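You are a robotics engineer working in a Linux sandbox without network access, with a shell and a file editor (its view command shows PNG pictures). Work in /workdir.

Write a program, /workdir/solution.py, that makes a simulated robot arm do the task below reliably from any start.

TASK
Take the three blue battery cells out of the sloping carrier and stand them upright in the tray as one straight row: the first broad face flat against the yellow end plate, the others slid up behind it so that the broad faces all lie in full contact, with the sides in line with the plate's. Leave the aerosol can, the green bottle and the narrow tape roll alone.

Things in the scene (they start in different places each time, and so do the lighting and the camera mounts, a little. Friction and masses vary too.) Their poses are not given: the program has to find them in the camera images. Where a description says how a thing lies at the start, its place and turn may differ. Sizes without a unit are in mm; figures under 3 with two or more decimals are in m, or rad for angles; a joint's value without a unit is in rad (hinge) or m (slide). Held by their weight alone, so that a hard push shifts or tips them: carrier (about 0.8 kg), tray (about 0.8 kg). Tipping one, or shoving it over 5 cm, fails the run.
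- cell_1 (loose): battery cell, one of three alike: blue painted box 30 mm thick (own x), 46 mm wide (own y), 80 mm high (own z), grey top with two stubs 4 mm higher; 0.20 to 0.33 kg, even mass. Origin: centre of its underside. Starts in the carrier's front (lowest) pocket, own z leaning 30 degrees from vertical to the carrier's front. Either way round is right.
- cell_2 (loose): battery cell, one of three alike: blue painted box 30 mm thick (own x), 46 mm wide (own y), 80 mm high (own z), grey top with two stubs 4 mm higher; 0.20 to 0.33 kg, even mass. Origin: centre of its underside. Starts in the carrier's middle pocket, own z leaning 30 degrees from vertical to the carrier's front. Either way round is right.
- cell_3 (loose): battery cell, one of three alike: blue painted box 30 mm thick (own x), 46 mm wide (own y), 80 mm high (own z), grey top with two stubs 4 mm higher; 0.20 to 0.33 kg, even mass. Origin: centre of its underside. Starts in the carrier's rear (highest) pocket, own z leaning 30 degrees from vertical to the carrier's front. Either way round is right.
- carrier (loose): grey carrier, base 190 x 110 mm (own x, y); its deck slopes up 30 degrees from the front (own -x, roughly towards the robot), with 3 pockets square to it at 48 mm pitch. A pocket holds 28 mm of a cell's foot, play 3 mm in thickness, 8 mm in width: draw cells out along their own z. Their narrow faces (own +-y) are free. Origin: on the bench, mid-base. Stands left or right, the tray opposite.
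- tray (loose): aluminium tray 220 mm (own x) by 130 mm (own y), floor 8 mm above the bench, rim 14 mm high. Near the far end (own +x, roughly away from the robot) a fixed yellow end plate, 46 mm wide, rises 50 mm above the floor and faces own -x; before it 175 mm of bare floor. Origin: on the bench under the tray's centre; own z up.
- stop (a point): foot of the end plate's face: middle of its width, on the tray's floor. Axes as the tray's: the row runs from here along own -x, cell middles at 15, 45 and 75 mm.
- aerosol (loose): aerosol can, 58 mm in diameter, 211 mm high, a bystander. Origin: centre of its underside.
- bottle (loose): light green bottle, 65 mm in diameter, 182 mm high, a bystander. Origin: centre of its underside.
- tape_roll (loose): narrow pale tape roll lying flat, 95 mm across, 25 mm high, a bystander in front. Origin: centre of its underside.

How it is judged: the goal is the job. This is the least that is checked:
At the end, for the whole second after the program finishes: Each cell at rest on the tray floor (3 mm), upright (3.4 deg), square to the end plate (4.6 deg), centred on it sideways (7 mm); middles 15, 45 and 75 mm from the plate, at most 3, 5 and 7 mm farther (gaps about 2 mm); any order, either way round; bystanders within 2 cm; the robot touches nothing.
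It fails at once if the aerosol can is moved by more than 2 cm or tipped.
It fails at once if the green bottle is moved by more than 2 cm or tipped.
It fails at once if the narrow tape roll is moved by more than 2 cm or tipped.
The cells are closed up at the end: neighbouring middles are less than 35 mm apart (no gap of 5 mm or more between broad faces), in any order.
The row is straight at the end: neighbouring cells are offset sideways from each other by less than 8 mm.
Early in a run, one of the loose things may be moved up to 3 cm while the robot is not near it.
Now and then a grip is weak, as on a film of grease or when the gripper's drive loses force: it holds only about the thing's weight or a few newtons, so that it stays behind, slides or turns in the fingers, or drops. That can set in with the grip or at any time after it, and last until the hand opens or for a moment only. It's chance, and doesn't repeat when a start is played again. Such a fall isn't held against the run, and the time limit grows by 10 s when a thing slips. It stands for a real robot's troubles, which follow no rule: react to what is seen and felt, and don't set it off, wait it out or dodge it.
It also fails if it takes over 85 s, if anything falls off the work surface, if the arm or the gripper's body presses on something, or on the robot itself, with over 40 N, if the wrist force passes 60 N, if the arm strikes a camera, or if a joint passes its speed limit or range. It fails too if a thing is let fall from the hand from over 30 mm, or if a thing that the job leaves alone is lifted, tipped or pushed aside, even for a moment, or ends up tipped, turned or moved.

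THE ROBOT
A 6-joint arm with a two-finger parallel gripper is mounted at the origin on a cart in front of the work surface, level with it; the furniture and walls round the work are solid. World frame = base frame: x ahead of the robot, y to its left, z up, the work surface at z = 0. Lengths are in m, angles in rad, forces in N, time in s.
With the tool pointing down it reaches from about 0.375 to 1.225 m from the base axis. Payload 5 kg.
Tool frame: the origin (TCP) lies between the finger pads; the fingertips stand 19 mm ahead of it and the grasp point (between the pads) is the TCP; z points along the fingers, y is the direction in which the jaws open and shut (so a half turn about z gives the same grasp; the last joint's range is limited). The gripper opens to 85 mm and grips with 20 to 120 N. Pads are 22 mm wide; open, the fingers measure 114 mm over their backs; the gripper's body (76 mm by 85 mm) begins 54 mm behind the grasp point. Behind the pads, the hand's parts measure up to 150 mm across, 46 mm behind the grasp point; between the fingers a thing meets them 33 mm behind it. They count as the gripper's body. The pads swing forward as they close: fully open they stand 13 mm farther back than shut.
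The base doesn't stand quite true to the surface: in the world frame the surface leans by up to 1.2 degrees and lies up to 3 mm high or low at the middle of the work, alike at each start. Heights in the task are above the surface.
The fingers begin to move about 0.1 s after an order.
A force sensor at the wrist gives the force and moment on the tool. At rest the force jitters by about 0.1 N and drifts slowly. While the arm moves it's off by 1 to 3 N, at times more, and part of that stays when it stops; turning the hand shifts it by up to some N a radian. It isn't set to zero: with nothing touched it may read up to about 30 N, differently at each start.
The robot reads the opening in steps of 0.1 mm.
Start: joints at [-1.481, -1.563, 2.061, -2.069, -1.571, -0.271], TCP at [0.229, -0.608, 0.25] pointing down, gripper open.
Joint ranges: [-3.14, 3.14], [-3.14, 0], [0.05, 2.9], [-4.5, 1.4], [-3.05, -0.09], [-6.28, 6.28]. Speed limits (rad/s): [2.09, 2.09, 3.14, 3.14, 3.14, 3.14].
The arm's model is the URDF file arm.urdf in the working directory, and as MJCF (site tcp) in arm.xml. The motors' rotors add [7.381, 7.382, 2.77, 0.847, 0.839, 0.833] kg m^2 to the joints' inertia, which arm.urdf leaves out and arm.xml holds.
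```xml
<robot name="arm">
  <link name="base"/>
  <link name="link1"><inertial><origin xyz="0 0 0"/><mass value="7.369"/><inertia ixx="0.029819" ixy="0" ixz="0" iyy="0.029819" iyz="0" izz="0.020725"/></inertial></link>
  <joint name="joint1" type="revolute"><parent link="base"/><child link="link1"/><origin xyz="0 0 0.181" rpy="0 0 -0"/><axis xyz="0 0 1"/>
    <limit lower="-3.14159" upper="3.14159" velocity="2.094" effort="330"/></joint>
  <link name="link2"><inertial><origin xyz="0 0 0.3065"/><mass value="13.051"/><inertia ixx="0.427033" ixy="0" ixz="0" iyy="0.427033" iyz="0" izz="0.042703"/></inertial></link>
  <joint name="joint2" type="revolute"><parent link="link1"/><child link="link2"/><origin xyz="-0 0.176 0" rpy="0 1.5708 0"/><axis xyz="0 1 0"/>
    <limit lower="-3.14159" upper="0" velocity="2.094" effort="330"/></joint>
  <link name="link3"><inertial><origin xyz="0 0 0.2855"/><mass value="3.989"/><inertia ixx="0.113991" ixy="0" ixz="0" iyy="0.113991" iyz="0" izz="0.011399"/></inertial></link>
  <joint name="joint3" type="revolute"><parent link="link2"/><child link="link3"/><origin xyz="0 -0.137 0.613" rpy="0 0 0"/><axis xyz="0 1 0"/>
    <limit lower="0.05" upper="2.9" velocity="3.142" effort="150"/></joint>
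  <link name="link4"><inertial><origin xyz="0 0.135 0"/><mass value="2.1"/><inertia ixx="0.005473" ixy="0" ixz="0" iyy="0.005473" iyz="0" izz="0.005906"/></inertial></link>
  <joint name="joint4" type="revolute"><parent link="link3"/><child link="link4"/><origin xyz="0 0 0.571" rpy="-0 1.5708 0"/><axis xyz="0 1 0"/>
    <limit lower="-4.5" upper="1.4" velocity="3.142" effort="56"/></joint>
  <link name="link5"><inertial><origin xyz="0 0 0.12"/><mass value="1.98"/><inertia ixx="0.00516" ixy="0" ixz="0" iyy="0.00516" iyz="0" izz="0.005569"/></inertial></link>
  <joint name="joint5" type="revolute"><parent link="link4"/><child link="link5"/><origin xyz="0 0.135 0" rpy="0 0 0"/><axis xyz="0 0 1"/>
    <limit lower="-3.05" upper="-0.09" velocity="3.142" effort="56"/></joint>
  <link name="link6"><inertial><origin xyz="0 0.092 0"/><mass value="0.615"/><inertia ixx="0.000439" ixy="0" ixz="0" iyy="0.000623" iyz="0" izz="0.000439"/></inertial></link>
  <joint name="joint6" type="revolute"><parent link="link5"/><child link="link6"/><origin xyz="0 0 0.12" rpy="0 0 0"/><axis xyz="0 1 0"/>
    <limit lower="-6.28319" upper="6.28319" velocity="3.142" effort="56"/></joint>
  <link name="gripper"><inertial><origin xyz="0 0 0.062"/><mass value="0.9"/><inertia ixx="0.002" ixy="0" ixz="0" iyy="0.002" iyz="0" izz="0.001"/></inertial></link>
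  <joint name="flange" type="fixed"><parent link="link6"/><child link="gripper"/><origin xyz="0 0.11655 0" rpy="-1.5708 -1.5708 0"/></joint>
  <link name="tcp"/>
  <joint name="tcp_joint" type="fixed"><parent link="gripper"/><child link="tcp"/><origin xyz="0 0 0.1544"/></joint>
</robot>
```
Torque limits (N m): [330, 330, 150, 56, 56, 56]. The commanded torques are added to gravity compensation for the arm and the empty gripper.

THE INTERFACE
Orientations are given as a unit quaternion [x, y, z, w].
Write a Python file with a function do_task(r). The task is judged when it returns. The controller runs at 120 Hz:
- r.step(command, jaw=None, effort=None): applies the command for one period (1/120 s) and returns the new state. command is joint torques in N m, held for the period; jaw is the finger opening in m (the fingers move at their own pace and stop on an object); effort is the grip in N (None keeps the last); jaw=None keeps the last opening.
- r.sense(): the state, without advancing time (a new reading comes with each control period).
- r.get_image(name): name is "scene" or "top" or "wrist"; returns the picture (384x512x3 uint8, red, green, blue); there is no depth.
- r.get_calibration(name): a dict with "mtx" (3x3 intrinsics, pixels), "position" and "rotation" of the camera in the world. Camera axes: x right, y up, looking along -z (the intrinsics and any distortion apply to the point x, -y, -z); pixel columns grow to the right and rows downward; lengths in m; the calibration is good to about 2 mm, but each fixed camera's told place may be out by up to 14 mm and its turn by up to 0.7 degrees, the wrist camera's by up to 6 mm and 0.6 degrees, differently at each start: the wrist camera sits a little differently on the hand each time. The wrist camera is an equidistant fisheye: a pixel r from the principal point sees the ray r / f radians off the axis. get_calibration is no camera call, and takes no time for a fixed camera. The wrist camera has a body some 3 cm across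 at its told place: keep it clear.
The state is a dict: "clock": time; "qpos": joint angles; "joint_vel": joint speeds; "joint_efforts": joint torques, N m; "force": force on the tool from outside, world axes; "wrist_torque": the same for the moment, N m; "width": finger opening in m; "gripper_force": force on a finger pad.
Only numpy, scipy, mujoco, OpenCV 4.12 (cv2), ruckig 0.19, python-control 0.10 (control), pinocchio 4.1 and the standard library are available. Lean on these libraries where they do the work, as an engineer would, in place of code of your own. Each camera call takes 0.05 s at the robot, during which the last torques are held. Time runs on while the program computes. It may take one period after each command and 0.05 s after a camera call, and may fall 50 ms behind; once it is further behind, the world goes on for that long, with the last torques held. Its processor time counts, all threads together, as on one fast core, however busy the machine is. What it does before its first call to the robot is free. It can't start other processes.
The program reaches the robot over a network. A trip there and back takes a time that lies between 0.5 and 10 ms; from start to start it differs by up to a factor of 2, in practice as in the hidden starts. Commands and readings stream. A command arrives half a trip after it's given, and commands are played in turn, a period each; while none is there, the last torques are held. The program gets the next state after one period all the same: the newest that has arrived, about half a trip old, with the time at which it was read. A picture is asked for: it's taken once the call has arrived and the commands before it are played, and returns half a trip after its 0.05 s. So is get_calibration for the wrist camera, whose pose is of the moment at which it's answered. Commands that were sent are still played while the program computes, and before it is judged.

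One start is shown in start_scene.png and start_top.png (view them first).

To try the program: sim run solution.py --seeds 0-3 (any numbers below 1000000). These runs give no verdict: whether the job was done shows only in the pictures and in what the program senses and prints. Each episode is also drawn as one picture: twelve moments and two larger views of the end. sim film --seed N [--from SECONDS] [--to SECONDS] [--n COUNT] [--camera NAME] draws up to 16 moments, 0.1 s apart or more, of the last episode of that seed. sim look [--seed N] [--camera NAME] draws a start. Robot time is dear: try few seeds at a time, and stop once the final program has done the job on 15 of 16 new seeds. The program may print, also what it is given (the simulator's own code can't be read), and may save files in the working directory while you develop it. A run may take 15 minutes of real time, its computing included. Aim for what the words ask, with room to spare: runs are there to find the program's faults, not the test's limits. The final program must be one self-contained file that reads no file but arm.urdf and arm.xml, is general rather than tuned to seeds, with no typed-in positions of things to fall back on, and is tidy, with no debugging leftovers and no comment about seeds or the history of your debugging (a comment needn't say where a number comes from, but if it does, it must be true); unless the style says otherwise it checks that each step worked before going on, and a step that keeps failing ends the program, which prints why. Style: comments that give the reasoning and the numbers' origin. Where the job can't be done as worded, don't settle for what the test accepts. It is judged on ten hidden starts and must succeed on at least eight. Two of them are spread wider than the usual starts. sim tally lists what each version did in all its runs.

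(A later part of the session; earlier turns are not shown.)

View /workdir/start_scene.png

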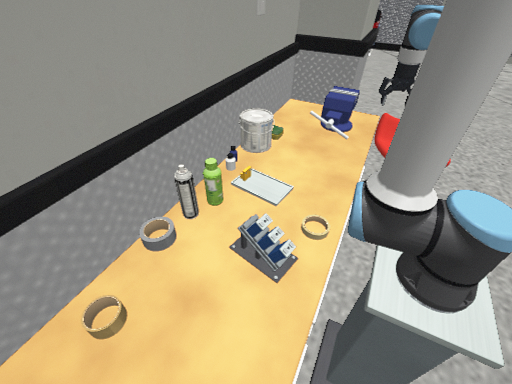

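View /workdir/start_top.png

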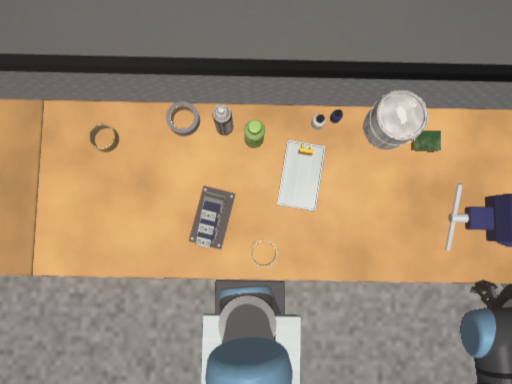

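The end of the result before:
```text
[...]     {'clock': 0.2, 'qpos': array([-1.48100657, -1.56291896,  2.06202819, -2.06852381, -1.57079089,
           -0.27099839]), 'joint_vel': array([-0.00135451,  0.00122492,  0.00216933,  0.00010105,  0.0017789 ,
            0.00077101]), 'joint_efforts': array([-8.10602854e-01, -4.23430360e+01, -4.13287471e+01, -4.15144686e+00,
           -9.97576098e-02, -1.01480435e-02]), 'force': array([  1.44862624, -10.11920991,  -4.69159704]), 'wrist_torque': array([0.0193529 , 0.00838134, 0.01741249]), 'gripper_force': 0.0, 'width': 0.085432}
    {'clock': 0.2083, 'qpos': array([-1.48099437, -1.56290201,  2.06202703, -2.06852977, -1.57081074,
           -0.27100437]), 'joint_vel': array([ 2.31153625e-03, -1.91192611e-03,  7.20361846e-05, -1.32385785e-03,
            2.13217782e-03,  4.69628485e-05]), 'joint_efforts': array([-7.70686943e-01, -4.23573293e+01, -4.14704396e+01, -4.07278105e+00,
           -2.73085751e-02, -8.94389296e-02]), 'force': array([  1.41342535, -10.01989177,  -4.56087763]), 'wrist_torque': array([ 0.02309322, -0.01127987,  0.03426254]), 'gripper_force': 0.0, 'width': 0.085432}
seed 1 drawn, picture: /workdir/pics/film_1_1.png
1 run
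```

```bash
cd /workdir; python -c "
import cv2,numpy as np
ims=[cv2.imread(f'pics/look_{i}.png')[60:300,110:400] for i in range(7,16)]
ims=[cv2.resize(i,None,fx=1.7,fy=1.7,interpolation=cv2.INTER_CUBIC) for i in ims]
cv2.imwrite('m.png',np.vstack([np.hstack(ims[i:i+3]) for i in (0,3,6)]))"
```

View /workdir/m.png

View /workdir/data/s_wrist.png

View /workdir/pics/film_1_1.png

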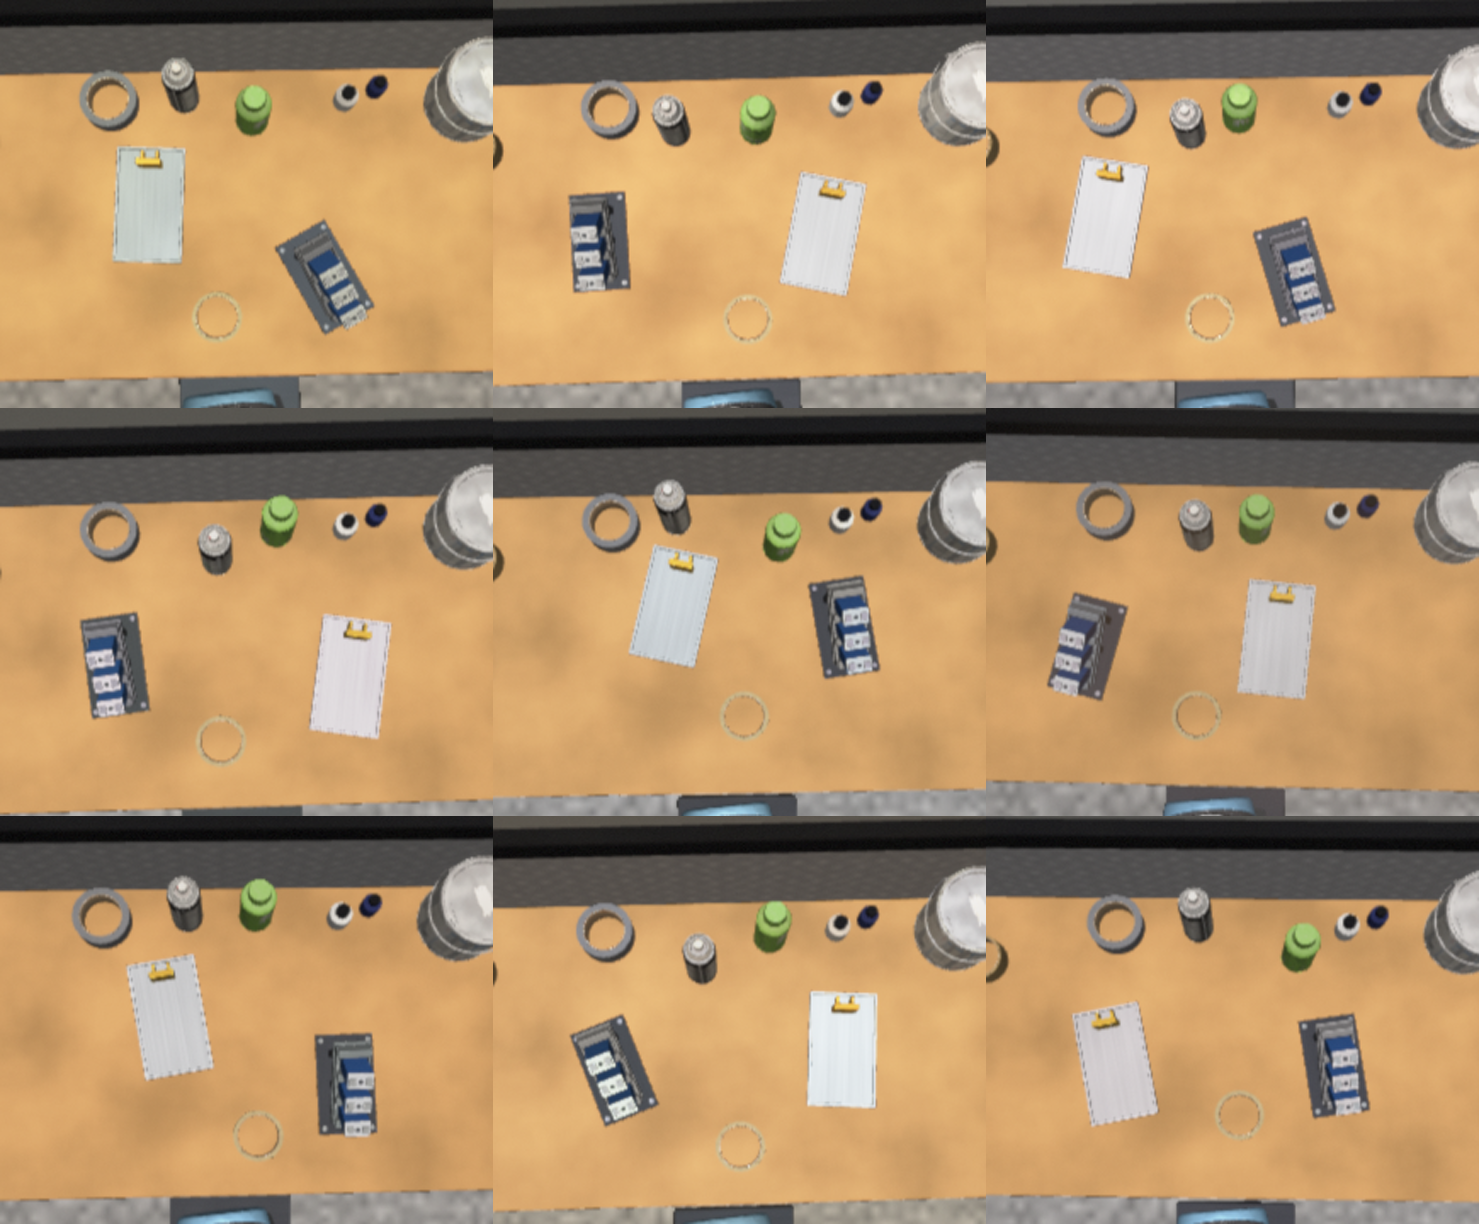

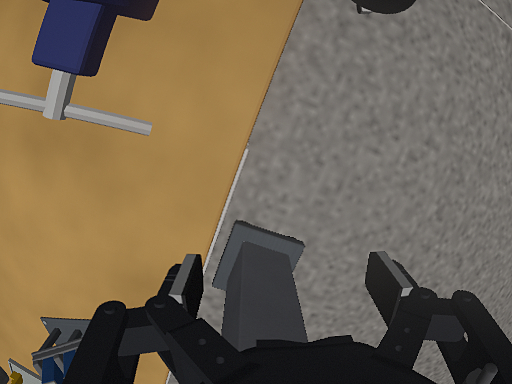

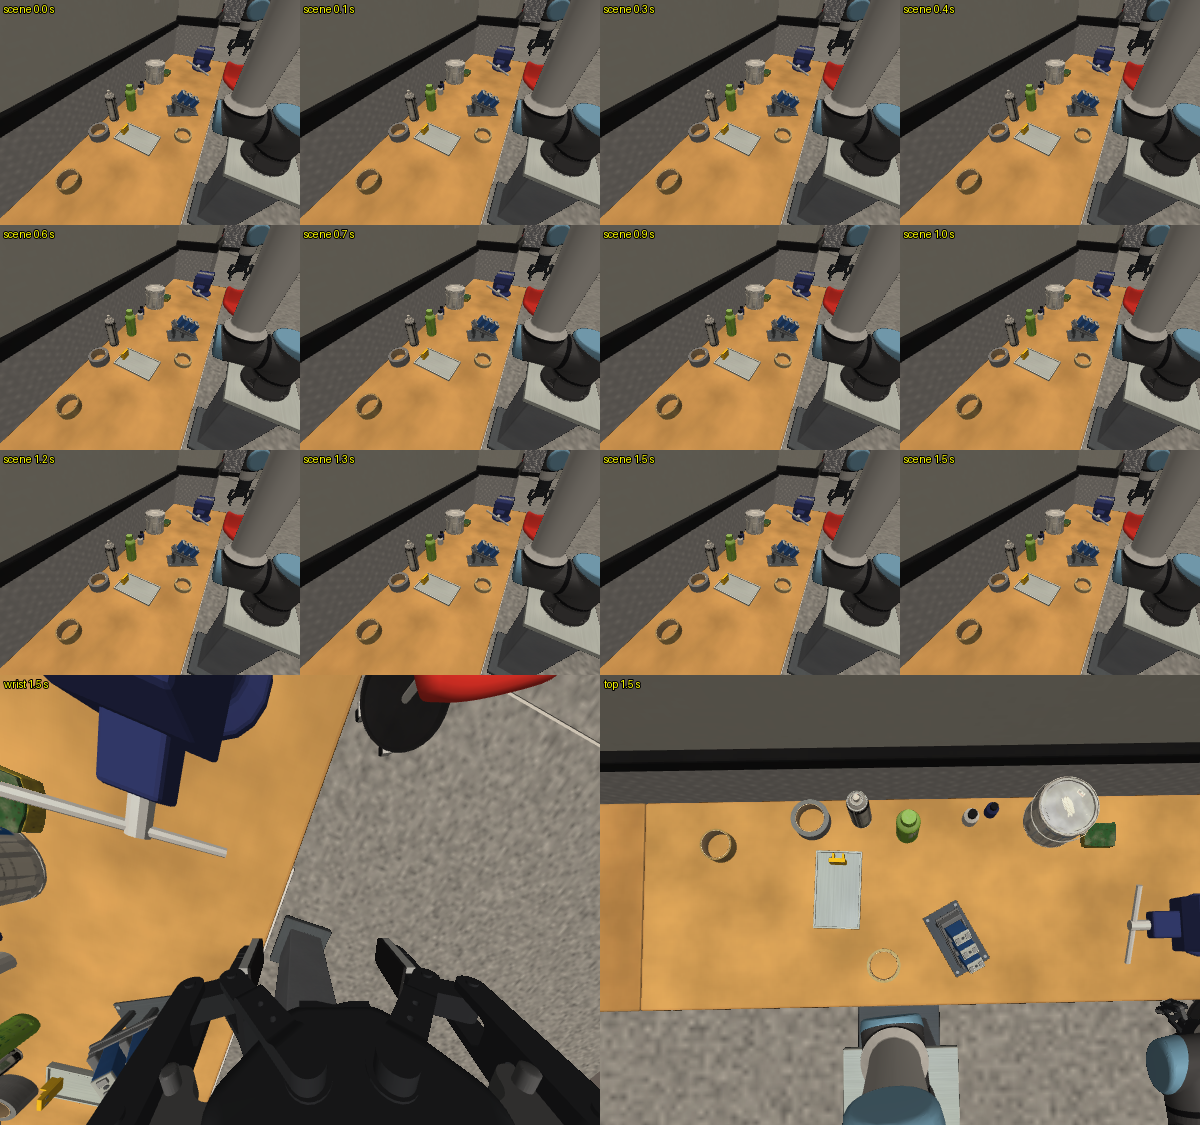

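```bash
cd /workdir; cat > p1.py <<'E'
import numpy as np, cv2, mujoco, pickle
from scipy.spatial.transform import Rotation as Rot
DT=1/120
m=mujoco.MjModel.from_xml_path("arm.xml"); d=mujoco.MjData(m); m.opt.gravity[:]=0
def fk(q):
    d.qpos[:]=q; mujoco.mj_kinematics(m,d); return d.site_xpos[0].copy(), d.site_xmat[0].reshape(3,3).copy()
def ik(p,R,q):
    q=q.copy(); J=np.zeros((6,6))
    for i in range(100):
        pp,RR=fk(q); mujoco.mj_comPos(m,d); mujoco.mj_jacSite(m,d,J[:3],J[3:],0)
        e=np.r_[p-pp,Rot.from_matrix(R@RR.T).as_rotvec()]
        if abs(e).max()<1e-7:break
        dq=np.linalg.solve(J,e); q+=dq*min(1,.3/abs(dq).max())
    return q
def tool(yaw,tilt=0):
    return Rot.from_euler('ZY',[yaw,-tilt]).as_matrix()@np.diag([SG,-SG,-1.])
SG=1
def do_task(r):
    global SG
    s=r.sense(); q=s['qpos'].copy(); p,R=fk(q); c=r.get_calibration('wrist')
    cp=R.T@(c['position']-p); print('cam in tool',cp,R.T@Rot.from_quat(c['rotation']).as_matrix(),R)
    SG=-np.sign(cp[0])
    shots=[];log=[]
    def shot(n):
        im=r.get_image(n); c=r.get_calibration(n); shots.append((n,im,c,r.sense())); return im,c
    im,c=shot('top'); shot('scene'); shot('wrist')
    hsv=cv2.cvtColor(im,cv2.COLOR_RGB2HSV)
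    def back(mask,z):
        v,u=np.nonzero(mask); K=c['mtx']; ray=np.c_[(u-K[0,2])/K[0,0],-(v-K[1,2])/K[1,1],-np.ones(len(u))]@Rot.from_quat(c['rotation']).as_matrix().T
        P=c['position']+ray*((z-c['position'][2])/ray[:,2:]); return P[(P[:,0]>.4)&(P[:,0]<.82)&(abs(P[:,1])<.42)]
    car=np.median(back((hsv[...,0]>100)&(hsv[...,0]<118)&(hsv[...,1]>130),.08),0)
    P=back((hsv[...,1]<45)&(hsv[...,2]>150),.01); tray=np.median(P[P[:,1]*car[1]<0],0); print(car,tray)
    I=np.zeros(6); M=np.zeros((6,6))
    def step(qd,vd,ad):
        nonlocal s
        d.qpos[:]=s['qpos']; d.qvel[:]=vd; mujoco.mj_forward(m,d)
        e=qd-s['qpos']; I[:]+=e*DT
        a=ad+500*e+36*(vd-s['joint_vel'])+2000*I
        t=np.zeros(6); mujoco.mj_mulM(m,d,t,a); t+=d.qfrc_bias
        log.append(np.r_[s['clock'],qd,vd,ad,s['qpos'],s['joint_vel'],t,s['force'],s['wrist_torque'],s['joint_efforts']])
        s=r.step(t)
    def go(p,R,T):
        nonlocal q
        q1=ik(np.array(p),R,q); n=int(T/DT)
        for i in range(n):
            u=(i+1)/n; D=q1-q
            step(q+D*(10*u**3-15*u**4+6*u**5),D*(30*u**2-60*u**3+30*u**4)/T,D*(60*u-180*u*u+120*u**3)/T/T)
        q=q1
        for i in range(40): step(q,q*0,q*0)
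        print(q.round(2))
    go([.4,-.45,.35],tool(-1.4+.2),2.2)
    go([.6,0,.3],tool(0),2.); shot('wrist'); shot('top'); shot('scene')
    go([tray[0]+.04,tray[1],.16],tool(0),1.5); shot('wrist'); shot('top'); shot('scene')
    go([tray[0]+.04,tray[1],.10],tool(0),1.); shot('wrist')
    go([tray[0],tray[1],.2],tool(0,.5),1.); shot('wrist')
    go([tray[0],tray[1],.2],tool(1.2,.0),1.3); shot('wrist')
    go([car[0],car[1],.24],tool(0),1.5); shot('wrist')
    go([car[0]-.04,car[1],.2],tool(0,.52),1.); shot('wrist'); shot('top'); shot('scene')
    go([car[0],car[1],.2],tool(1.4,.0),1.5); shot('wrist')
    go([car[0],car[1]-.05,.2],tool(1.57,.6),1.5); shot('wrist')
    pickle.dump((shots,np.array(log)),open(f'data/p1_{car[0]:.3f}.pkl','wb'))
E
sim run p1.py --seeds 1-2; ls data
```

```text
seed 1: ran (20.22 s)
  peaks (forces smoothed over 0.04 s; joint_speed as a share of its limit): {'wrist_N': 44.42, 'joint_speed': 0.94}
  printed:
    cam in tool [ 0.07559051 -0.01859828 -0.12343614] [[ 1.07709701e-03  9.53908449e-01  3.00095837e-01]
     [ 9.99999417e-01 -1.04961334e-03 -2.52790412e-04]
     [ 7.38456836e-05  3.00095935e-01 -9.53909023e-01]] [[ 3.53026907e-01 -9.35613161e-01 -1.28275900e-04]
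     [-9.35612189e-01 -3.53026732e-01  1.39972913e-03]
     [-1.35488981e-03 -3.74125548e-04 -9.99999012e-01]]
    [ 0.46062458 -0.13802833  0.08      ] [0.5785499 0.1857398 0.01     ]
    [-1.14 -1.72  2.01 -1.87 -1.57  3.2 ]
    [-0.29 -1.69  2.08 -1.96 -1.57  2.85]
    [ 0.02 -1.47  2.16 -2.25 -1.57  3.16]
    [ 0.02 -1.39  2.2  -2.38 -1.57  3.16]
    [ 0.03 -1.65  2.45 -2.88 -1.58  3.16]
    [ 0.02 -1.58  2.19 -2.17 -1.57  1.96]
    [-0.66 -1.87  2.34 -2.03 -1.57  2.48]
    [-1.03 -2.16  2.69 -2.39 -1.13  2.18]
    [-0.66 -1.83  2.39 -2.13 -1.57  1.08]
    [-0.95 -1.63  2.21 -1.64 -1.23  0.54]
seed 2: stopped at 4.94 s: the force at the wrist passed 60 N (4.94 s)
  peaks (forces smoothed over 0.04 s; joint_speed as a share of its limit): {'wrist_N': 61.1, 'joint_speed': 0.94}
  printed:
    cam in tool [ 0.07559478 -0.01858369 -0.12344341] [[ 1.07303808e-03  9.53912517e-01  3.00082921e-01]
     [ 9.99999421e-01 -1.04714603e-03 -2.47104212e-04]
     [ 7.85148366e-05  3.00083012e-01 -9.53913088e-01]] [[ 3.53030703e-01 -9.35611727e-01 -1.37438722e-04]
     [-9.35610736e-01 -3.53030537e-01  1.41074560e-03]
     [-1.36843019e-03 -3.69447366e-04 -9.99998995e-01]]
    [0.53605633 0.2712756  0.08      ] [ 0.55532838 -0.16764077  0.01      ]
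    [-1.14 -1.72  2.01 -1.87 -1.57  3.2 ]
seed 1 drawn, picture: /workdir/pics/film_3_1.png
seed 2 drawn, picture: /workdir/pics/film_3_2.png
2 run
p1_0.461.pkl
s_scene.png
s_top.png
s_wrist.png
```

View /workdir/pics/film_3_2.png

```bash
cd /workdir; python -c "
import cv2,numpy as np,pickle
sh,log=pickle.load(open('data/p1_0.461.pkl','rb'))
ims=[s[1][...,::-1] for s in sh if s[0]=='wrist'][1:]
cv2.imwrite('m.png',np.vstack([np.hstack(ims[i:i+3]) for i in (0,3,6)]))
np.set_printoptions(precision=2,suppress=True,linewidth=200)
for l in log[::25]: print(l[0].round(2),(l[1:7]-l[19:25])*1e3,l[31:37],l[37:40])
"; python -c "import matplotlib"
```

View /workdir/m.png

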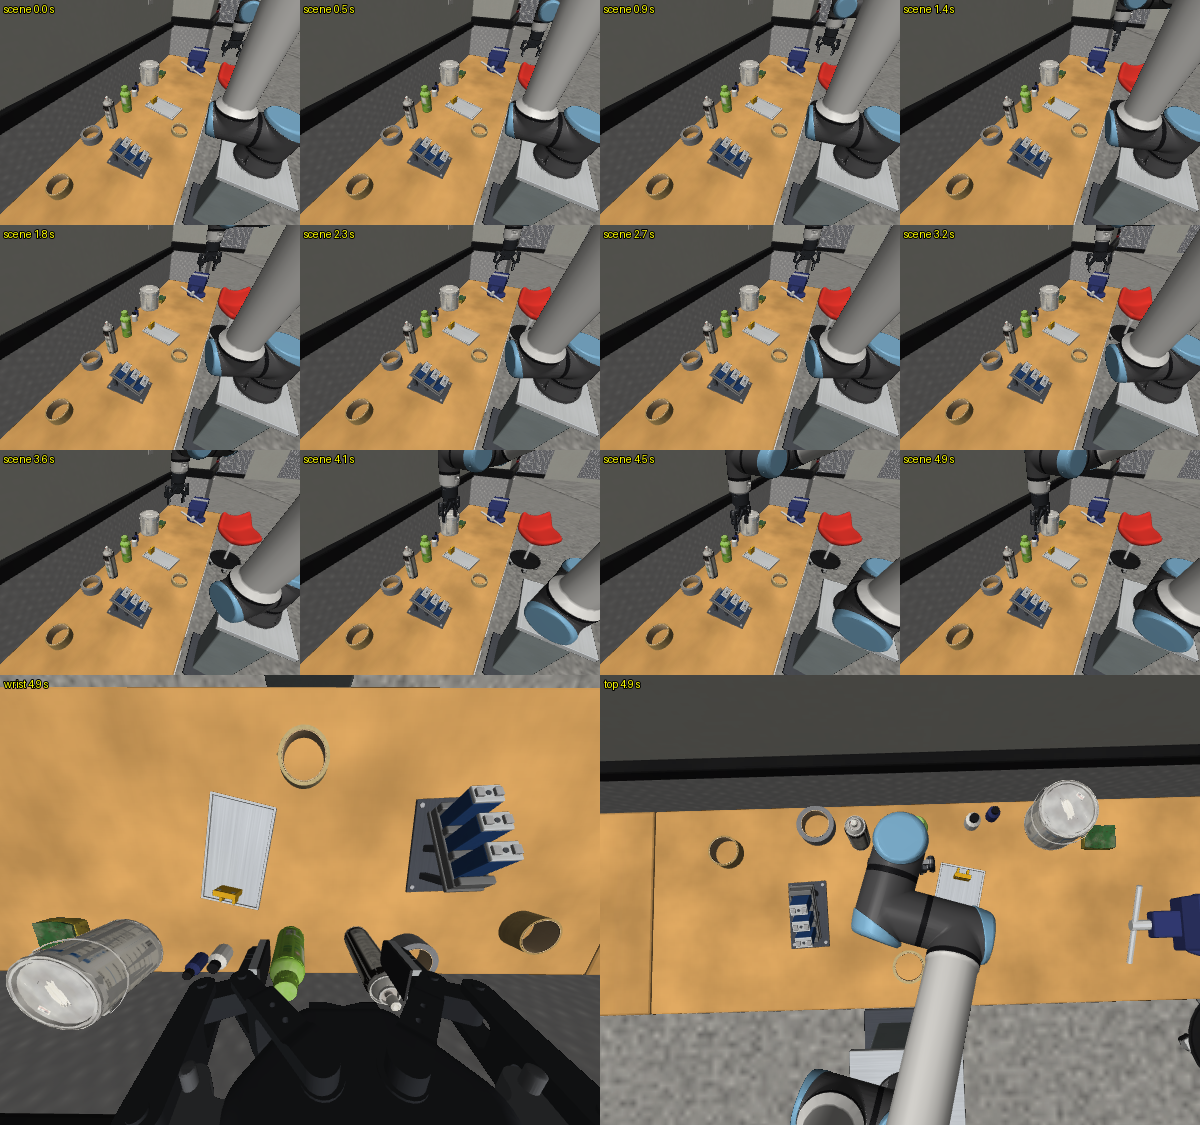

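```text
0.0 [ 0. -0. -0.  0. -0.  0.] [ 0.4  -0.25  0.4   0.04 -0.08  0.09] [  1.55 -10.06  -4.54]
0.38 [ 0.02  0.01 -0.04  0.03 -0.02  0.26] [ 3.67 -1.61 -0.79  0.2   0.03  2.71] [  0.96 -10.44  -4.76]
0.59 [ 0.02 -0.02 -0.04  0.06  0.    0.44] [ 4.61 -2.08 -0.63  0.28  0.07  4.1 ] [ 0.95 -9.94 -4.63]
0.8 [ 0.   -0.03  0.04  0.06  0.02  0.69] [ 4.09 -2.63 -0.53  0.13  0.08  4.12] [  0.54 -11.05  -4.8 ]
1.01 [-0.01 -0.02  0.04  0.   -0.01  0.71] [ 3.21 -0.88  0.89  0.28 -0.05  3.43] [ -0.23 -10.91  -4.22]
1.22 [ 0.07 -0.02 -0.   -0.   -0.02  0.54] [ 1.53 -1.08  0.56  0.15  0.    1.9 ] [-0.39 -9.42 -5.73]
1.42 [ 0.04 -0.05 -0.01  0.04 -0.01  0.24] [-0.76  0.29 -0.01 -0.04 -0.06  0.24] [ 2.01 -8.12 -6.44]
1.63 [-0.02 -0.   -0.01 -0.03  0.01 -0.18] [-2.9   0.17 -1.46 -0.27 -0.04 -1.41] [-1.32 -7.29 -6.24]
1.84 [-0.03  0.05  0.01 -0.03  0.   -0.53] [-2.14 -0.3  -1.85 -0.42 -0.02 -2.62] [ 0.11 -7.59 -2.32]
2.05 [-0.03  0.04  0.06 -0.03 -0.03 -0.7 ] [-2.18 -2.3  -2.51 -0.56 -0.16 -2.68] [ 0.12 -7.73 -2.72]
2.26 [-0.07  0.03  0.05 -0.05  0.02 -0.67] [-0.84 -0.14  0.08 -0.06 -0.04 -1.35] [ 0.72 -7.25 -0.96]
2.47 [-0.07  0.01 -0.   -0.01  0.   -0.61] [-0.64  4.32  5.56  0.7   0.05 -0.08] [ 0.15 -6.97 -1.03]
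2.68 [-0.07  0.05 -0.03 -0.03  0.01 -0.28] [-2.06 14.02 10.42  1.4  -0.03 -0.1 ] [ 0.52 -5.83 -2.92]
2.88 [ 0.07 -0.02 -0.05 -0.08 -0.01 -0.18] [ 5.66 17.85 12.39  1.34  0.05 -0.43] [-1.11 -5.78 -7.07]
3.09 [ 0.08 -0.12 -0.16 -0.11  0.01 -0.06] [ 9.42 13.56  8.17  0.91  0.05 -0.56] [ -1.64  -6.89 -14.51]
3.3 [ 0.17 -0.2  -0.1  -0.11 -0.05 -0.09] [10.8  -1.34 -3.3  -0.56 -0.   -0.51] [ -1.59  -8.73 -17.71]
3.51 [ 0.18 -0.1  -0.06 -0.04 -0.02 -0.07] [ 10.74 -24.89 -20.02  -2.8    0.03  -0.37] [ -2.37 -12.12 -14.53]
3.72 [ 0.14  0.02  0.25  0.12 -0.04 -0.09] [ 10.29 -45.95 -31.2   -4.18   0.11  -0.14] [  2.44 -14.51  -3.22]
3.92 [ 0.02  0.27  0.39  0.23 -0.   -0.01] [  7.13 -40.27 -22.91  -2.93   0.17   0.12] [  2.42 -13.18  12.15]
4.13 [-0.16  0.38  0.29  0.19  0.03  0.01] [-3.34  2.88 11.14  1.58  0.08  0.26] [ 3.28 -7.19 25.17]
4.34 [-0.2   0.2  -0.2  -0.03  0.02  0.08] [-14.71  60.77  49.5    6.85  -0.1    0.31] [-3.63 -1.64 12.4 ]
4.55 [-0.16 -0.32 -0.59 -0.26  0.    0.13] [-21.03  81.68  55.25   7.63  -0.46   0.19] [ -9.3    0.64 -21.41]
4.76 [-0.04 -0.7  -0.68 -0.26  0.01  0.08] [-13.97  32.71   9.91   1.48  -0.52  -0.01] [ -9.24  -6.17 -50.98]
4.97 [ 0.05 -0.5  -0.11 -0.    0.03  0.01] [  0.23 -62.04 -61.36  -8.21  -0.18   0.  ] [  0.05 -17.08 -46.19]
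5.35 [ -5.14 -22.58 160.51 -60.61  -0.02  -0.13] [  12.91 -179.48  371.56  -18.95   -0.27    0.41] [ 14.51 -18.72  -7.54]
5.56 [   1.02    3.17 -119.05   21.1    -1.18   -0.17] [  9.88  -1.51 -38.27  -1.84   0.16   0.72] [-10.09  -8.47 -19.84]
5.77 [ -0.33   0.07 -19.82   0.65  -0.29   0.  ] [10.   -7.39 -1.02 -1.5   0.16  0.64] [  3.3  -11.49   2.53]
5.98 [-0.19  0.06 -4.84 -0.08 -0.07  0.09] [3.56 2.29 5.41 0.38 0.   0.16] [ 0.56 -9.6   4.73]
6.18 [-0.09  0.04 -1.4  -0.07 -0.01  0.01] [-4.12 14.62 15.71  2.54 -0.04 -0.27] [-1.56 -6.78 -1.08]
6.39 [-0.09 -0.12 -0.53 -0.09  0.02 -0.09] [-10.68  11.46   8.24   1.95  -0.21  -0.59] [ -6.84  -6.13 -13.89]
6.6 [-0.01 -0.14 -0.16  0.07  0.03 -0.09] [ -5.37 -11.83 -12.28  -1.23  -0.16  -0.35] [ -4.06  -9.17 -17.24]
6.81 [-0.06 -0.01  0.14  0.2   0.03 -0.08] [  1.56 -26.61 -22.24  -3.21   0.05   0.08] [  3.54 -10.82  -4.68]
7.02 [-0.01  0.11  0.26  0.18 -0.02 -0.04] [  4.5  -13.01  -5.36  -0.92   0.12   0.07] [  7.44 -10.45  10.22]
7.4 [ -0.2   -6.84 -18.06  -7.02  -0.29  -0.1 ] [  0.61  -1.64 -29.4   -1.35   0.06   0.  ] [-0.29 -9.8   5.03]
7.61 [  0.07  -2.66 -14.75  -1.52  -0.18  -0.05] [-1.83 42.26 34.89  4.66  0.03  0.03] [-6.94 -5.99 -5.57]
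7.82 [-0.01 -1.01 -4.48 -0.63 -0.1  -0.02] [-5.89  9.56  2.54  0.83 -0.26 -0.06] [-14.15  -7.35 -24.84]
8.02 [ 0.1  -0.24 -0.94 -0.02 -0.04  0.01] [ -2.46 -39.41 -35.82  -4.54  -0.12  -0.06] [ -1.21 -10.56 -15.5 ]
8.23 [ 0.02  0.26  0.2   0.21  0.02 -0.03] [  4.98 -28.05 -18.37  -3.14   0.16   0.06] [ 13.84 -11.4   13.42]
8.44 [-0.08  0.18 -0.08  0.12 -0.02 -0.02] [ 5.34 25.73 29.47  4.14  0.19  0.13] [ 6.39 -7.91 15.21]
8.72 [ 0.33 -3.13 -4.73 -3.03 -0.03  0.01] [ 1.63 57.03 69.18  7.48 -0.1  -0.09] [ 3.   -7.66  7.3 ]
8.93 [-0.25  1.85  2.99  1.58  0.03 -0.02] [-3.43  7.33 16.83 -0.3  -0.26  0.02] [-15.56  -6.36 -28.12]
9.13 [-0.06  0.6   1.2   0.48  0.01  0.04] [ -1.56 -29.63 -33.46  -5.05  -0.1    0.04] [ -0.17 -11.18 -12.79]
9.34 [ 0.01  0.31  0.47  0.26 -0.    0.  ] [ 1.74 18.52  7.07  3.59  0.12 -0.06] [  7.24 -10.16  15.9 ]
9.55 [ 0.02 -0.22 -0.13 -0.15 -0.04  0.01] [-3.84 14.32 -0.89  1.87 -0.06 -0.03] [-10.18  -7.59 -20.1 ]
9.76 [ 0.04  0.2   0.05  0.54  0.04 -0.03] [ 1.25 -8.72 -9.05 -1.32  0.06  0.02] [  4.81 -10.17   2.69]
10.03 [-0.03  1.43  4.55  2.38  0.2   0.17] [ 0.99 31.6  43.05  6.46  0.32 -0.33] [-1.28 -9.25 -5.99]
10.24 [-0.01 -0.52 -1.78 -0.59 -0.08 -0.34] [ -2.19  -0.06 -11.25   1.28  -0.04  -3.69] [-3.07 -9.34 -9.58]
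10.45 [ 0.01 -0.13 -0.59 -0.08 -0.04 -0.38] [-0.21  1.36 -2.81  2.04  0.03 -3.27] [ 1.41 -9.57  0.73]
10.66 [ 0.   -0.08 -0.28  0.13 -0.01 -0.42] [ 0.03  4.03  3.3   1.06 -0.01 -0.88] [ -1.96 -10.1   -5.97]
10.87 [ 0.01 -0.07 -0.08  0.06  0.02 -0.15] [-1.21 -2.52 -0.44 -1.33 -0.03  1.8 ] [ -1.37 -10.12  -6.9 ]
11.08 [ 0.04 -0.03  0.06 -0.15 -0.01  0.2 ] [ 2.06 -6.87 -0.21 -2.31  0.08  2.94] [  0.91 -10.41  -3.  ]
11.28 [-0.03  0.07  0.03 -0.16 -0.03  0.3 ] [ 0.46 -1.69  0.53 -0.36 -0.1   0.59] [  2.   -10.28  -1.44]
11.49 [ 0.   -0.    0.07 -0.39  0.05  0.65] [0.23 3.64 4.15 0.68 0.01 0.01] [  0.52 -10.04  -3.66]
11.77 [-0.57  0.39  0.99  0.57 -0.24  0.24] [-8.27  1.29  3.87  0.7  -0.26  0.51] [ 0.76 -8.94 -3.82]
11.98 [ 0.05 -0.16 -0.19 -0.17  0.05  0.17] [-17.3   -6.3    1.18   0.37  -0.25   1.24] [  0.52 -10.41  -5.58]
12.18 [-0.06 -0.07 -0.02 -0.05  0.07  0.13] [-16.52  -8.93  -0.63   0.12  -0.11   1.13] [ 0.69 -8.63 -3.99]
12.39 [-0.15 -0.05  0.02  0.09  0.02  0.16] [-6.46 -2.34  1.24  0.2  -0.02  0.62] [  2.36 -11.07  -3.18]
12.6 [-0.14 -0.02 -0.01 -0.01 -0.02  0.1 ] [ 3.83  2.32  1.98  0.17 -0.01 -0.16] [-0.22 -9.34 -3.08]
12.81 [ 0.02  0.02 -0.02 -0.06 -0.02 -0.02] [12.12  4.93 -0.27 -0.18  0.23 -0.83] [-1.14 -9.95 -5.1 ]
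13.02 [ 0.08  0.01 -0.01 -0.05 -0.02 -0.13] [12.24  3.08 -1.99 -0.45  0.1  -0.9 ] [ -1.38 -10.8   -3.85]
13.22 [ 0.1   0.05 -0.03 -0.06 -0.03 -0.11] [-1.13 -0.51  0.95  0.12 -0.04  0.04] [-0.42 -9.29 -4.15]
13.43 [ 0.23  0.05 -0.04 -0.02  0.01 -0.2 ] [-1.08  0.34 -0.21  0.02  0.01 -0.03] [-0.77 -8.73 -5.4 ]
13.7 [-0.37 -0.19  0.19 -0.19  0.33 -0.26] [-13.79 -14.29   7.47  -1.27   1.67  -1.25] [ 0.36 -8.96 -4.75]
13.91 [ 0.02  0.05  0.07 -0.09  0.09 -0.09] [-16.38 -13.44   8.45  -1.5    2.09  -1.49] [ 1.06 -9.88 -3.66]
14.12 [-0.14 -0.02 -0.05 -0.14  0.16 -0.1 ] [-1.72  0.11  1.44 -0.07  0.3  -0.17] [-0.5 -9.5 -5.3]
14.32 [-0.07 -0.02  0.02 -0.1   0.06 -0.06] [14.18 13.01 -8.24  1.21 -1.56  1.13] [-1.86 -8.93 -4.86]
14.53 [ 0.03 -0.1   0.11  0.04 -0.02 -0.04] [ 8.6   8.5  -3.99  0.92 -1.12  0.7 ] [-1.42 -8.83 -5.94]
14.74 [ 0.32  0.25 -0.23  0.33 -0.42  0.27] [ 0.16  0.31 -1.54 -0.18 -0.   -0.01] [-0.9  -9.16 -5.26]
14.95 [ 0.14  0.09 -0.08  0.09 -0.18  0.12] [ 1.39  0.07  1.24  0.19 -0.14 -0.12] [-0.74 -9.39 -4.7 ]
15.33 [ 0.25 -0.17 -1.14 -0.52 -0.13 -0.16] [ 8.25  9.08 -1.31  0.77 -0.94 -2.35] [-1.48 -8.71 -7.21]
15.54 [ 0.16 -0.07 -0.42 -0.15 -0.07 -0.26] [ 8.12  7.48 -5.94  0.26 -0.93 -2.64] [-1.48 -9.44 -5.2 ]
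15.75 [ 0.19 -0.03 -0.19  0.03 -0.16 -0.36] [ 4.57  4.87  0.95  0.66 -0.6  -1.55] [-0.65 -9.07 -5.53]
15.96 [ 0.03  0.02 -0.08  0.07 -0.12 -0.26] [ 0.14 -1.39 -0.65 -0.12 -0.02  0.06] [-0.52 -9.96 -5.23]
16.17 [-0.07  0.03  0.02  0.01  0.04  0.09] [-4.7  -5.02  2.95 -0.35  0.62  1.61] [ 0.93 -9.4  -2.78]
16.38 [-0.11 -0.07  0.02 -0.07  0.18  0.27] [-6.75 -6.29  3.75 -0.3   0.74  1.98] [  1.08 -10.1   -4.49]
16.58 [-0.08  0.01  0.03 -0.06  0.13  0.23] [-1.1  -1.07 -0.31 -0.15  0.1   0.33] [  0.92 -10.18  -4.78]
16.79 [-0.12 -0.13  0.11 -0.15  0.17  0.47] [-0.28  0.36  0.96  0.07 -0.02  0.01] [  0.99 -10.22  -3.55]
17.07 [-0.25  0.13  0.73  0.33 -0.09 -0.2 ] [-3.66  4.5   2.24  0.85  0.3  -0.59] [  1.02 -10.21  -3.61]
17.27 [ 0.03 -0.05 -0.24  0.05  0.12 -0.02] [-8.02  7.08 -3.37  1.04  0.74 -1.26] [ 0.28 -9.57 -5.26]
17.48 [-0.04  0.01 -0.05  0.09  0.12 -0.07] [-7.38  5.79 -2.79  1.    0.69 -1.18] [ 1.79 -9.86 -4.55]
17.69 [-0.06 -0.   -0.01  0.18  0.16 -0.17] [-3.37  3.49  0.24  0.71  0.41 -0.6 ] [ 1.68 -9.32 -4.46]
17.9 [-0.03  0.   -0.03  0.12 -0.01 -0.09] [ 2.15 -3.5   0.86 -0.13 -0.18  0.23] [ 1.55 -9.61 -5.89]
18.11 [-0.02  0.   -0.06 -0.03 -0.    0.04] [ 5.9  -6.01  1.01 -0.75 -0.57  0.81] [  1.97 -10.65  -5.3 ]
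18.32 [ 0.01 -0.    0.05 -0.09 -0.14  0.14] [ 6.67 -4.55  2.49 -0.57 -0.58  0.81] [  1.58 -10.77  -5.43]
18.52 [-0.02  0.04 -0.05 -0.12 -0.04  0.12] [-1.31  0.99  0.11  0.11 -0.02 -0.08] [ 0.64 -9.82 -5.67]
18.73 [ 0.13 -0.05  0.05 -0.17 -0.1   0.19] [ 0.62 -1.3  -0.42 -0.07  0.04  0.04] [  1.33 -11.13  -5.12]
```

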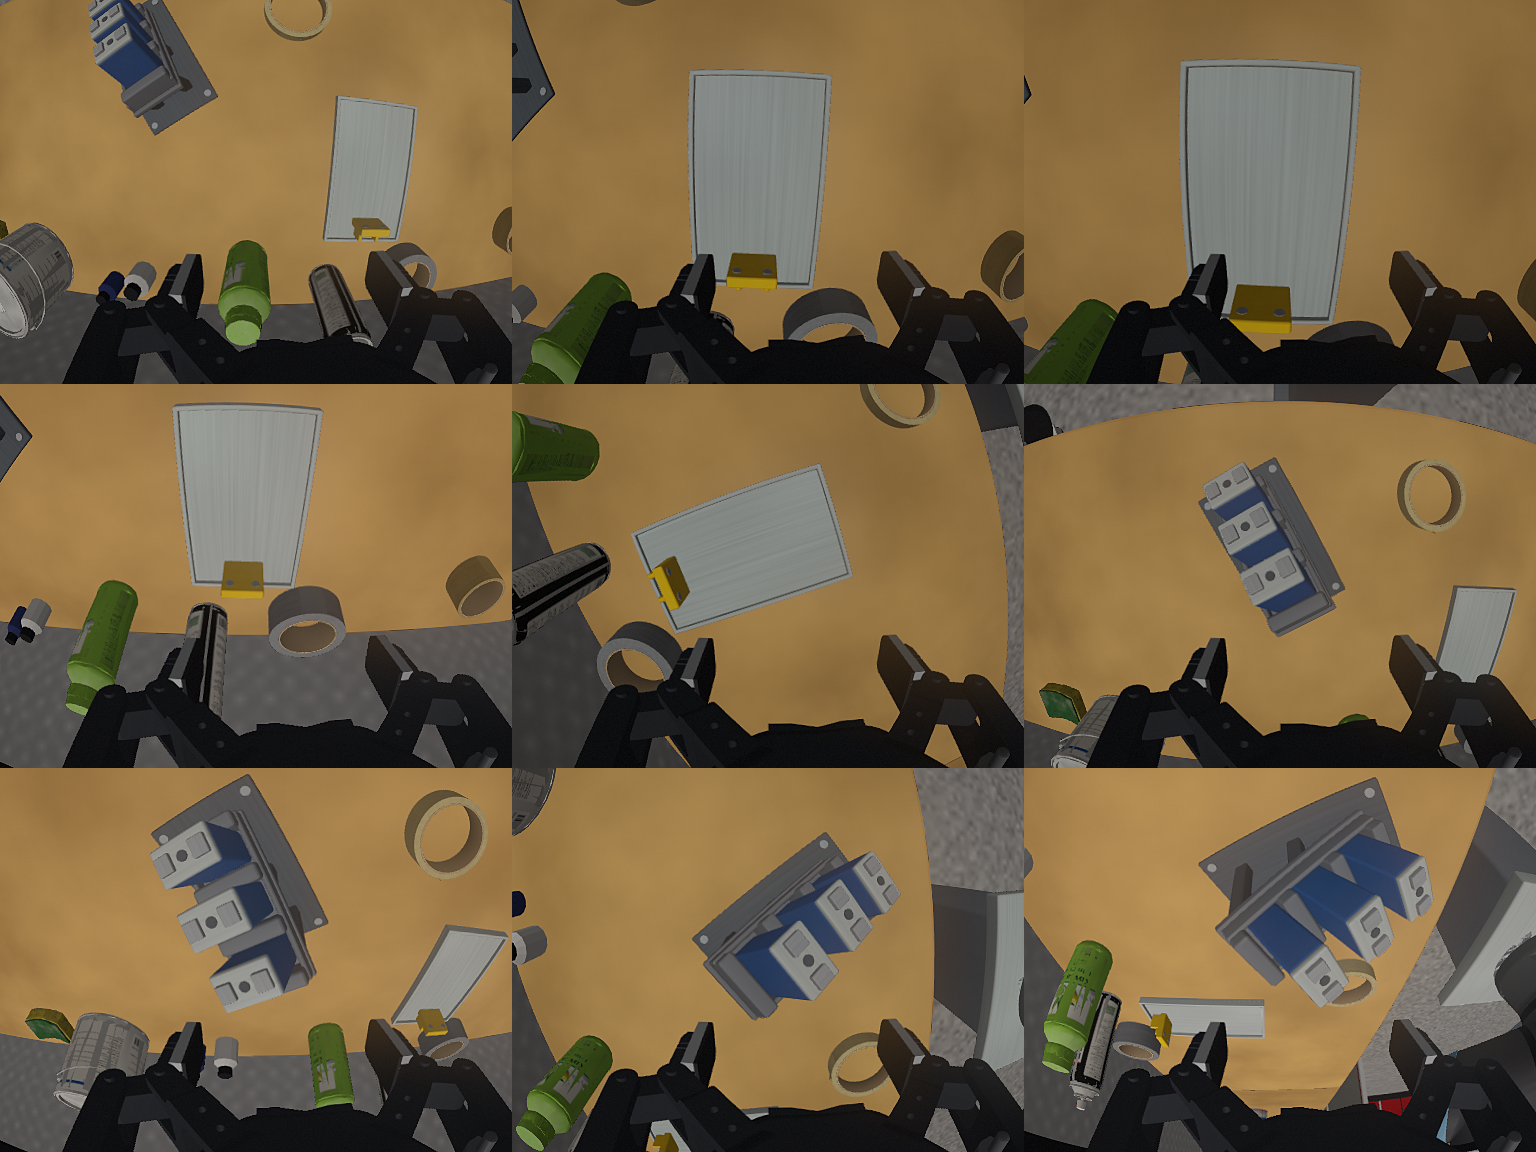

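```bash
cd /workdir; cat > plot.py <<'E'
import cv2,numpy as np
def plot(t,series,fn='m.png',W=1500,H=190):
    out=[]
    for name,Y in series:
        Y=np.asarray(Y,float).reshape(len(t),-1); im=np.full((H,W,3),255,np.uint8); lo,hi=Y.min(),Y.max()+1e-9
        X=(t-t[0])/(t[-1]-t[0])*(W-1)
        for k in np.linspace(t[0],t[-1],11):
            x=int((k-t[0])/(t[-1]-t[0])*(W-1)); cv2.line(im,(x,0),(x,H),(225,)*3); cv2.putText(im,f'{k:.2f}',(x,H-3),0,.35,(0,0,0))
        y0=int((H-5)-(0-lo)/(hi-lo)*(H-10)); cv2.line(im,(0,y0),(W,y0),(200,)*3)
        for j in range(Y.shape[1]):
            cv2.polylines(im,[np.c_[X,(H-5)-(Y[:,j]-lo)/(hi-lo)*(H-10)].astype(np.int32)],False,[(0,0,255),(0,160,0),(255,0,0),(0,160,200),(200,0,200),(0,0,0)][j%6],1,cv2.LINE_AA)
        cv2.putText(im,f'{name} [{lo:.4g},{hi:.4g}]',(5,14),0,.5,(0,0,0)); im[-1]=0; out.append(im)
    cv2.imwrite(fn,np.vstack(out))
E
python -c "
from plot import *; import pickle
sh,L=pickle.load(open('data/p1_0.461.pkl','rb'))
L=L[(L[:,0]>4.4)&(L[:,0]<5.9)]
plot(L[:,0],[('e',L[:,1:7]-L[:,19:25]),('ev',L[:,7:13]-L[:,25:31]),('tau',L[:,31:37]),('F',L[:,37:40]),('eff',L[:,43:49]),('dt',np.r_[0,np.diff(L[:,0])])])
"
```

View /workdir/m.png

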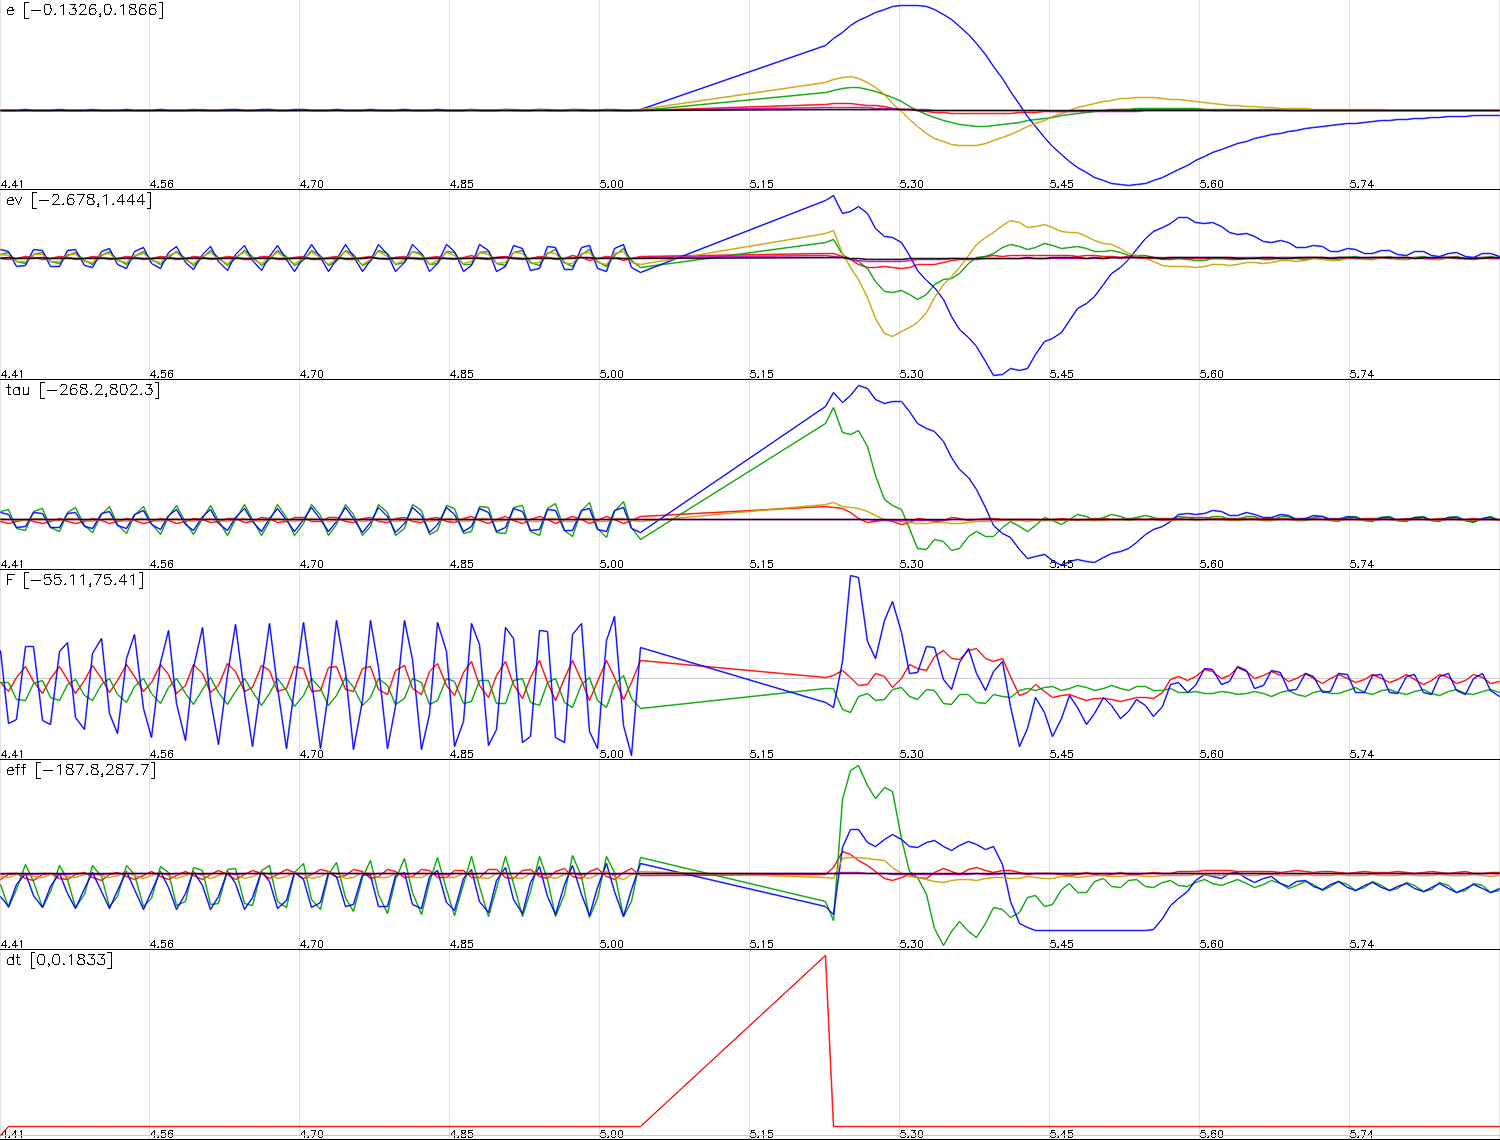

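```bash
cd /workdir; python - <<'E'
import pickle,numpy as np
from p1 import *
np.set_printoptions(precision=3,suppress=True,linewidth=200)
sh,L=pickle.load(open('data/p1_0.461.pkl','rb'))
for n,im,c,s in sh:
    if n=='wrist':
        p,R=fk(s['qpos']); print(R.T@(c['position']-p)*1e3,Rot.from_matrix(R.T@Rot.from_quat(c['rotation']).as_matrix()).as_euler('zyx',degrees=True),abs(s['joint_vel']).max())
E
python - <<'E'
s=open('/workdir/p1.py').read()
s=s.replace("a=ad+500*e+36*(vd-s['joint_vel'])+2000*I","VF[:]+=.5*(vd-s['joint_vel']-VF); a=ad+150*e+18*VF+400*I")
s=s.replace("t+=d.qfrc_bias","t+=d.qfrc_bias+EX*rng.standard_normal(6)*[8,8,4,1,1,1]").replace("I=np.zeros(6);","I=np.zeros(6); VF=np.zeros(6); EX=0; rng=np.random.default_rng(0);")
s=s.replace("    go([.6,0,.3],tool(0),2.); shot('wrist'); shot('top'); shot('scene')","""    go([.6,0,.3],tool(0),2.); shot('wrist'); shot('top'); shot('scene')
    EX=1
    for i in range(1200): step(q,q*0,q*0)
    EX=0
    for i in range(100): step(q,q*0,q*0)
    go([.62,0.01,.29],tool(0.03),3.)
    go([.6,0,.3],tool(0),3.)
""")
open('/workdir/p2.py','w').write(s)
E
sim run p2.py --seeds 2; ls data
```

```text
[  75.587  -18.598 -123.439] [-89.935  17.463 179.985] 0.00156144567886965
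[  75.592  -18.6   -123.429] [-89.935  17.464 179.985] 0.3487786903882144
[  76.606  -18.597 -122.013] [-89.934  17.256 179.986] 0.1916800660362905
[  75.593  -18.597 -123.425] [-89.935  17.463 179.986] 0.29416339566592703
[  75.594  -18.599 -123.434] [-89.935  17.464 179.985] 0.11297205632028406
[  75.588  -18.6   -123.439] [-89.935  17.464 179.987] 0.019827074385528026
[  75.592  -18.598 -123.436] [-89.935  17.464 179.986] 0.003944342174812687
[  75.659  -18.559 -123.376] [-89.941  17.458 179.98 ] 0.01776503626902984
[  75.591  -18.599 -123.431] [-89.936  17.463 179.985] 0.01447625955300402
[  75.589  -18.602 -123.43 ] [-89.934  17.463 179.985] 0.011518467287312444
seed 2: ran (37.79 s)
  peaks (forces smoothed over 0.04 s; joint_speed as a share of its limit): {'wrist_N': 3.33, 'joint_speed': 0.94}
  printed:
    cam in tool [ 0.07559478 -0.01858369 -0.12344341] [[ 1.07303808e-03  9.53912517e-01  3.00082921e-01]
     [ 9.99999421e-01 -1.04714603e-03 -2.47104212e-04]
     [ 7.85148366e-05  3.00083012e-01 -9.53913088e-01]] [[ 3.53030703e-01 -9.35611727e-01 -1.37438722e-04]
     [-9.35610736e-01 -3.53030537e-01  1.41074560e-03]
     [-1.36843019e-03 -3.69447366e-04 -9.99998995e-01]]
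    [0.53605633 0.2712756  0.08      ] [ 0.55532838 -0.16764077  0.01      ]
    [-1.14 -1.72  2.01 -1.87 -1.57  3.2 ]
    [-0.29 -1.69  2.08 -1.96 -1.57  2.85]
    [-0.27 -1.65  2.06 -1.99 -1.57  2.84]
    [-0.29 -1.69  2.08 -1.96 -1.57  2.85]
    [-0.56 -1.52  2.21 -2.26 -1.57  2.58]
    [-0.56 -1.43  2.25 -2.39 -1.57  2.58]
    [-0.77 -1.74  2.5  -2.7  -1.23  2.44]
    [-0.6  -1.63  2.23 -2.17 -1.57  1.34]
    [ 0.17 -1.64  2.15 -2.09 -1.57  3.32]
    [ 0.25 -1.71  2.51 -2.88 -1.69  3.36]
    [ 0.17 -1.6   2.2  -2.17 -1.57  1.92]
    [-0.2  -1.66  2.33 -2.1  -0.98  1.33]
seed 2 drawn, picture: /workdir/pics/film_4_2.png
1 run
p1_0.461.pkl
p1_0.536.pkl
s_scene.png
s_top.png
s_wrist.png
```

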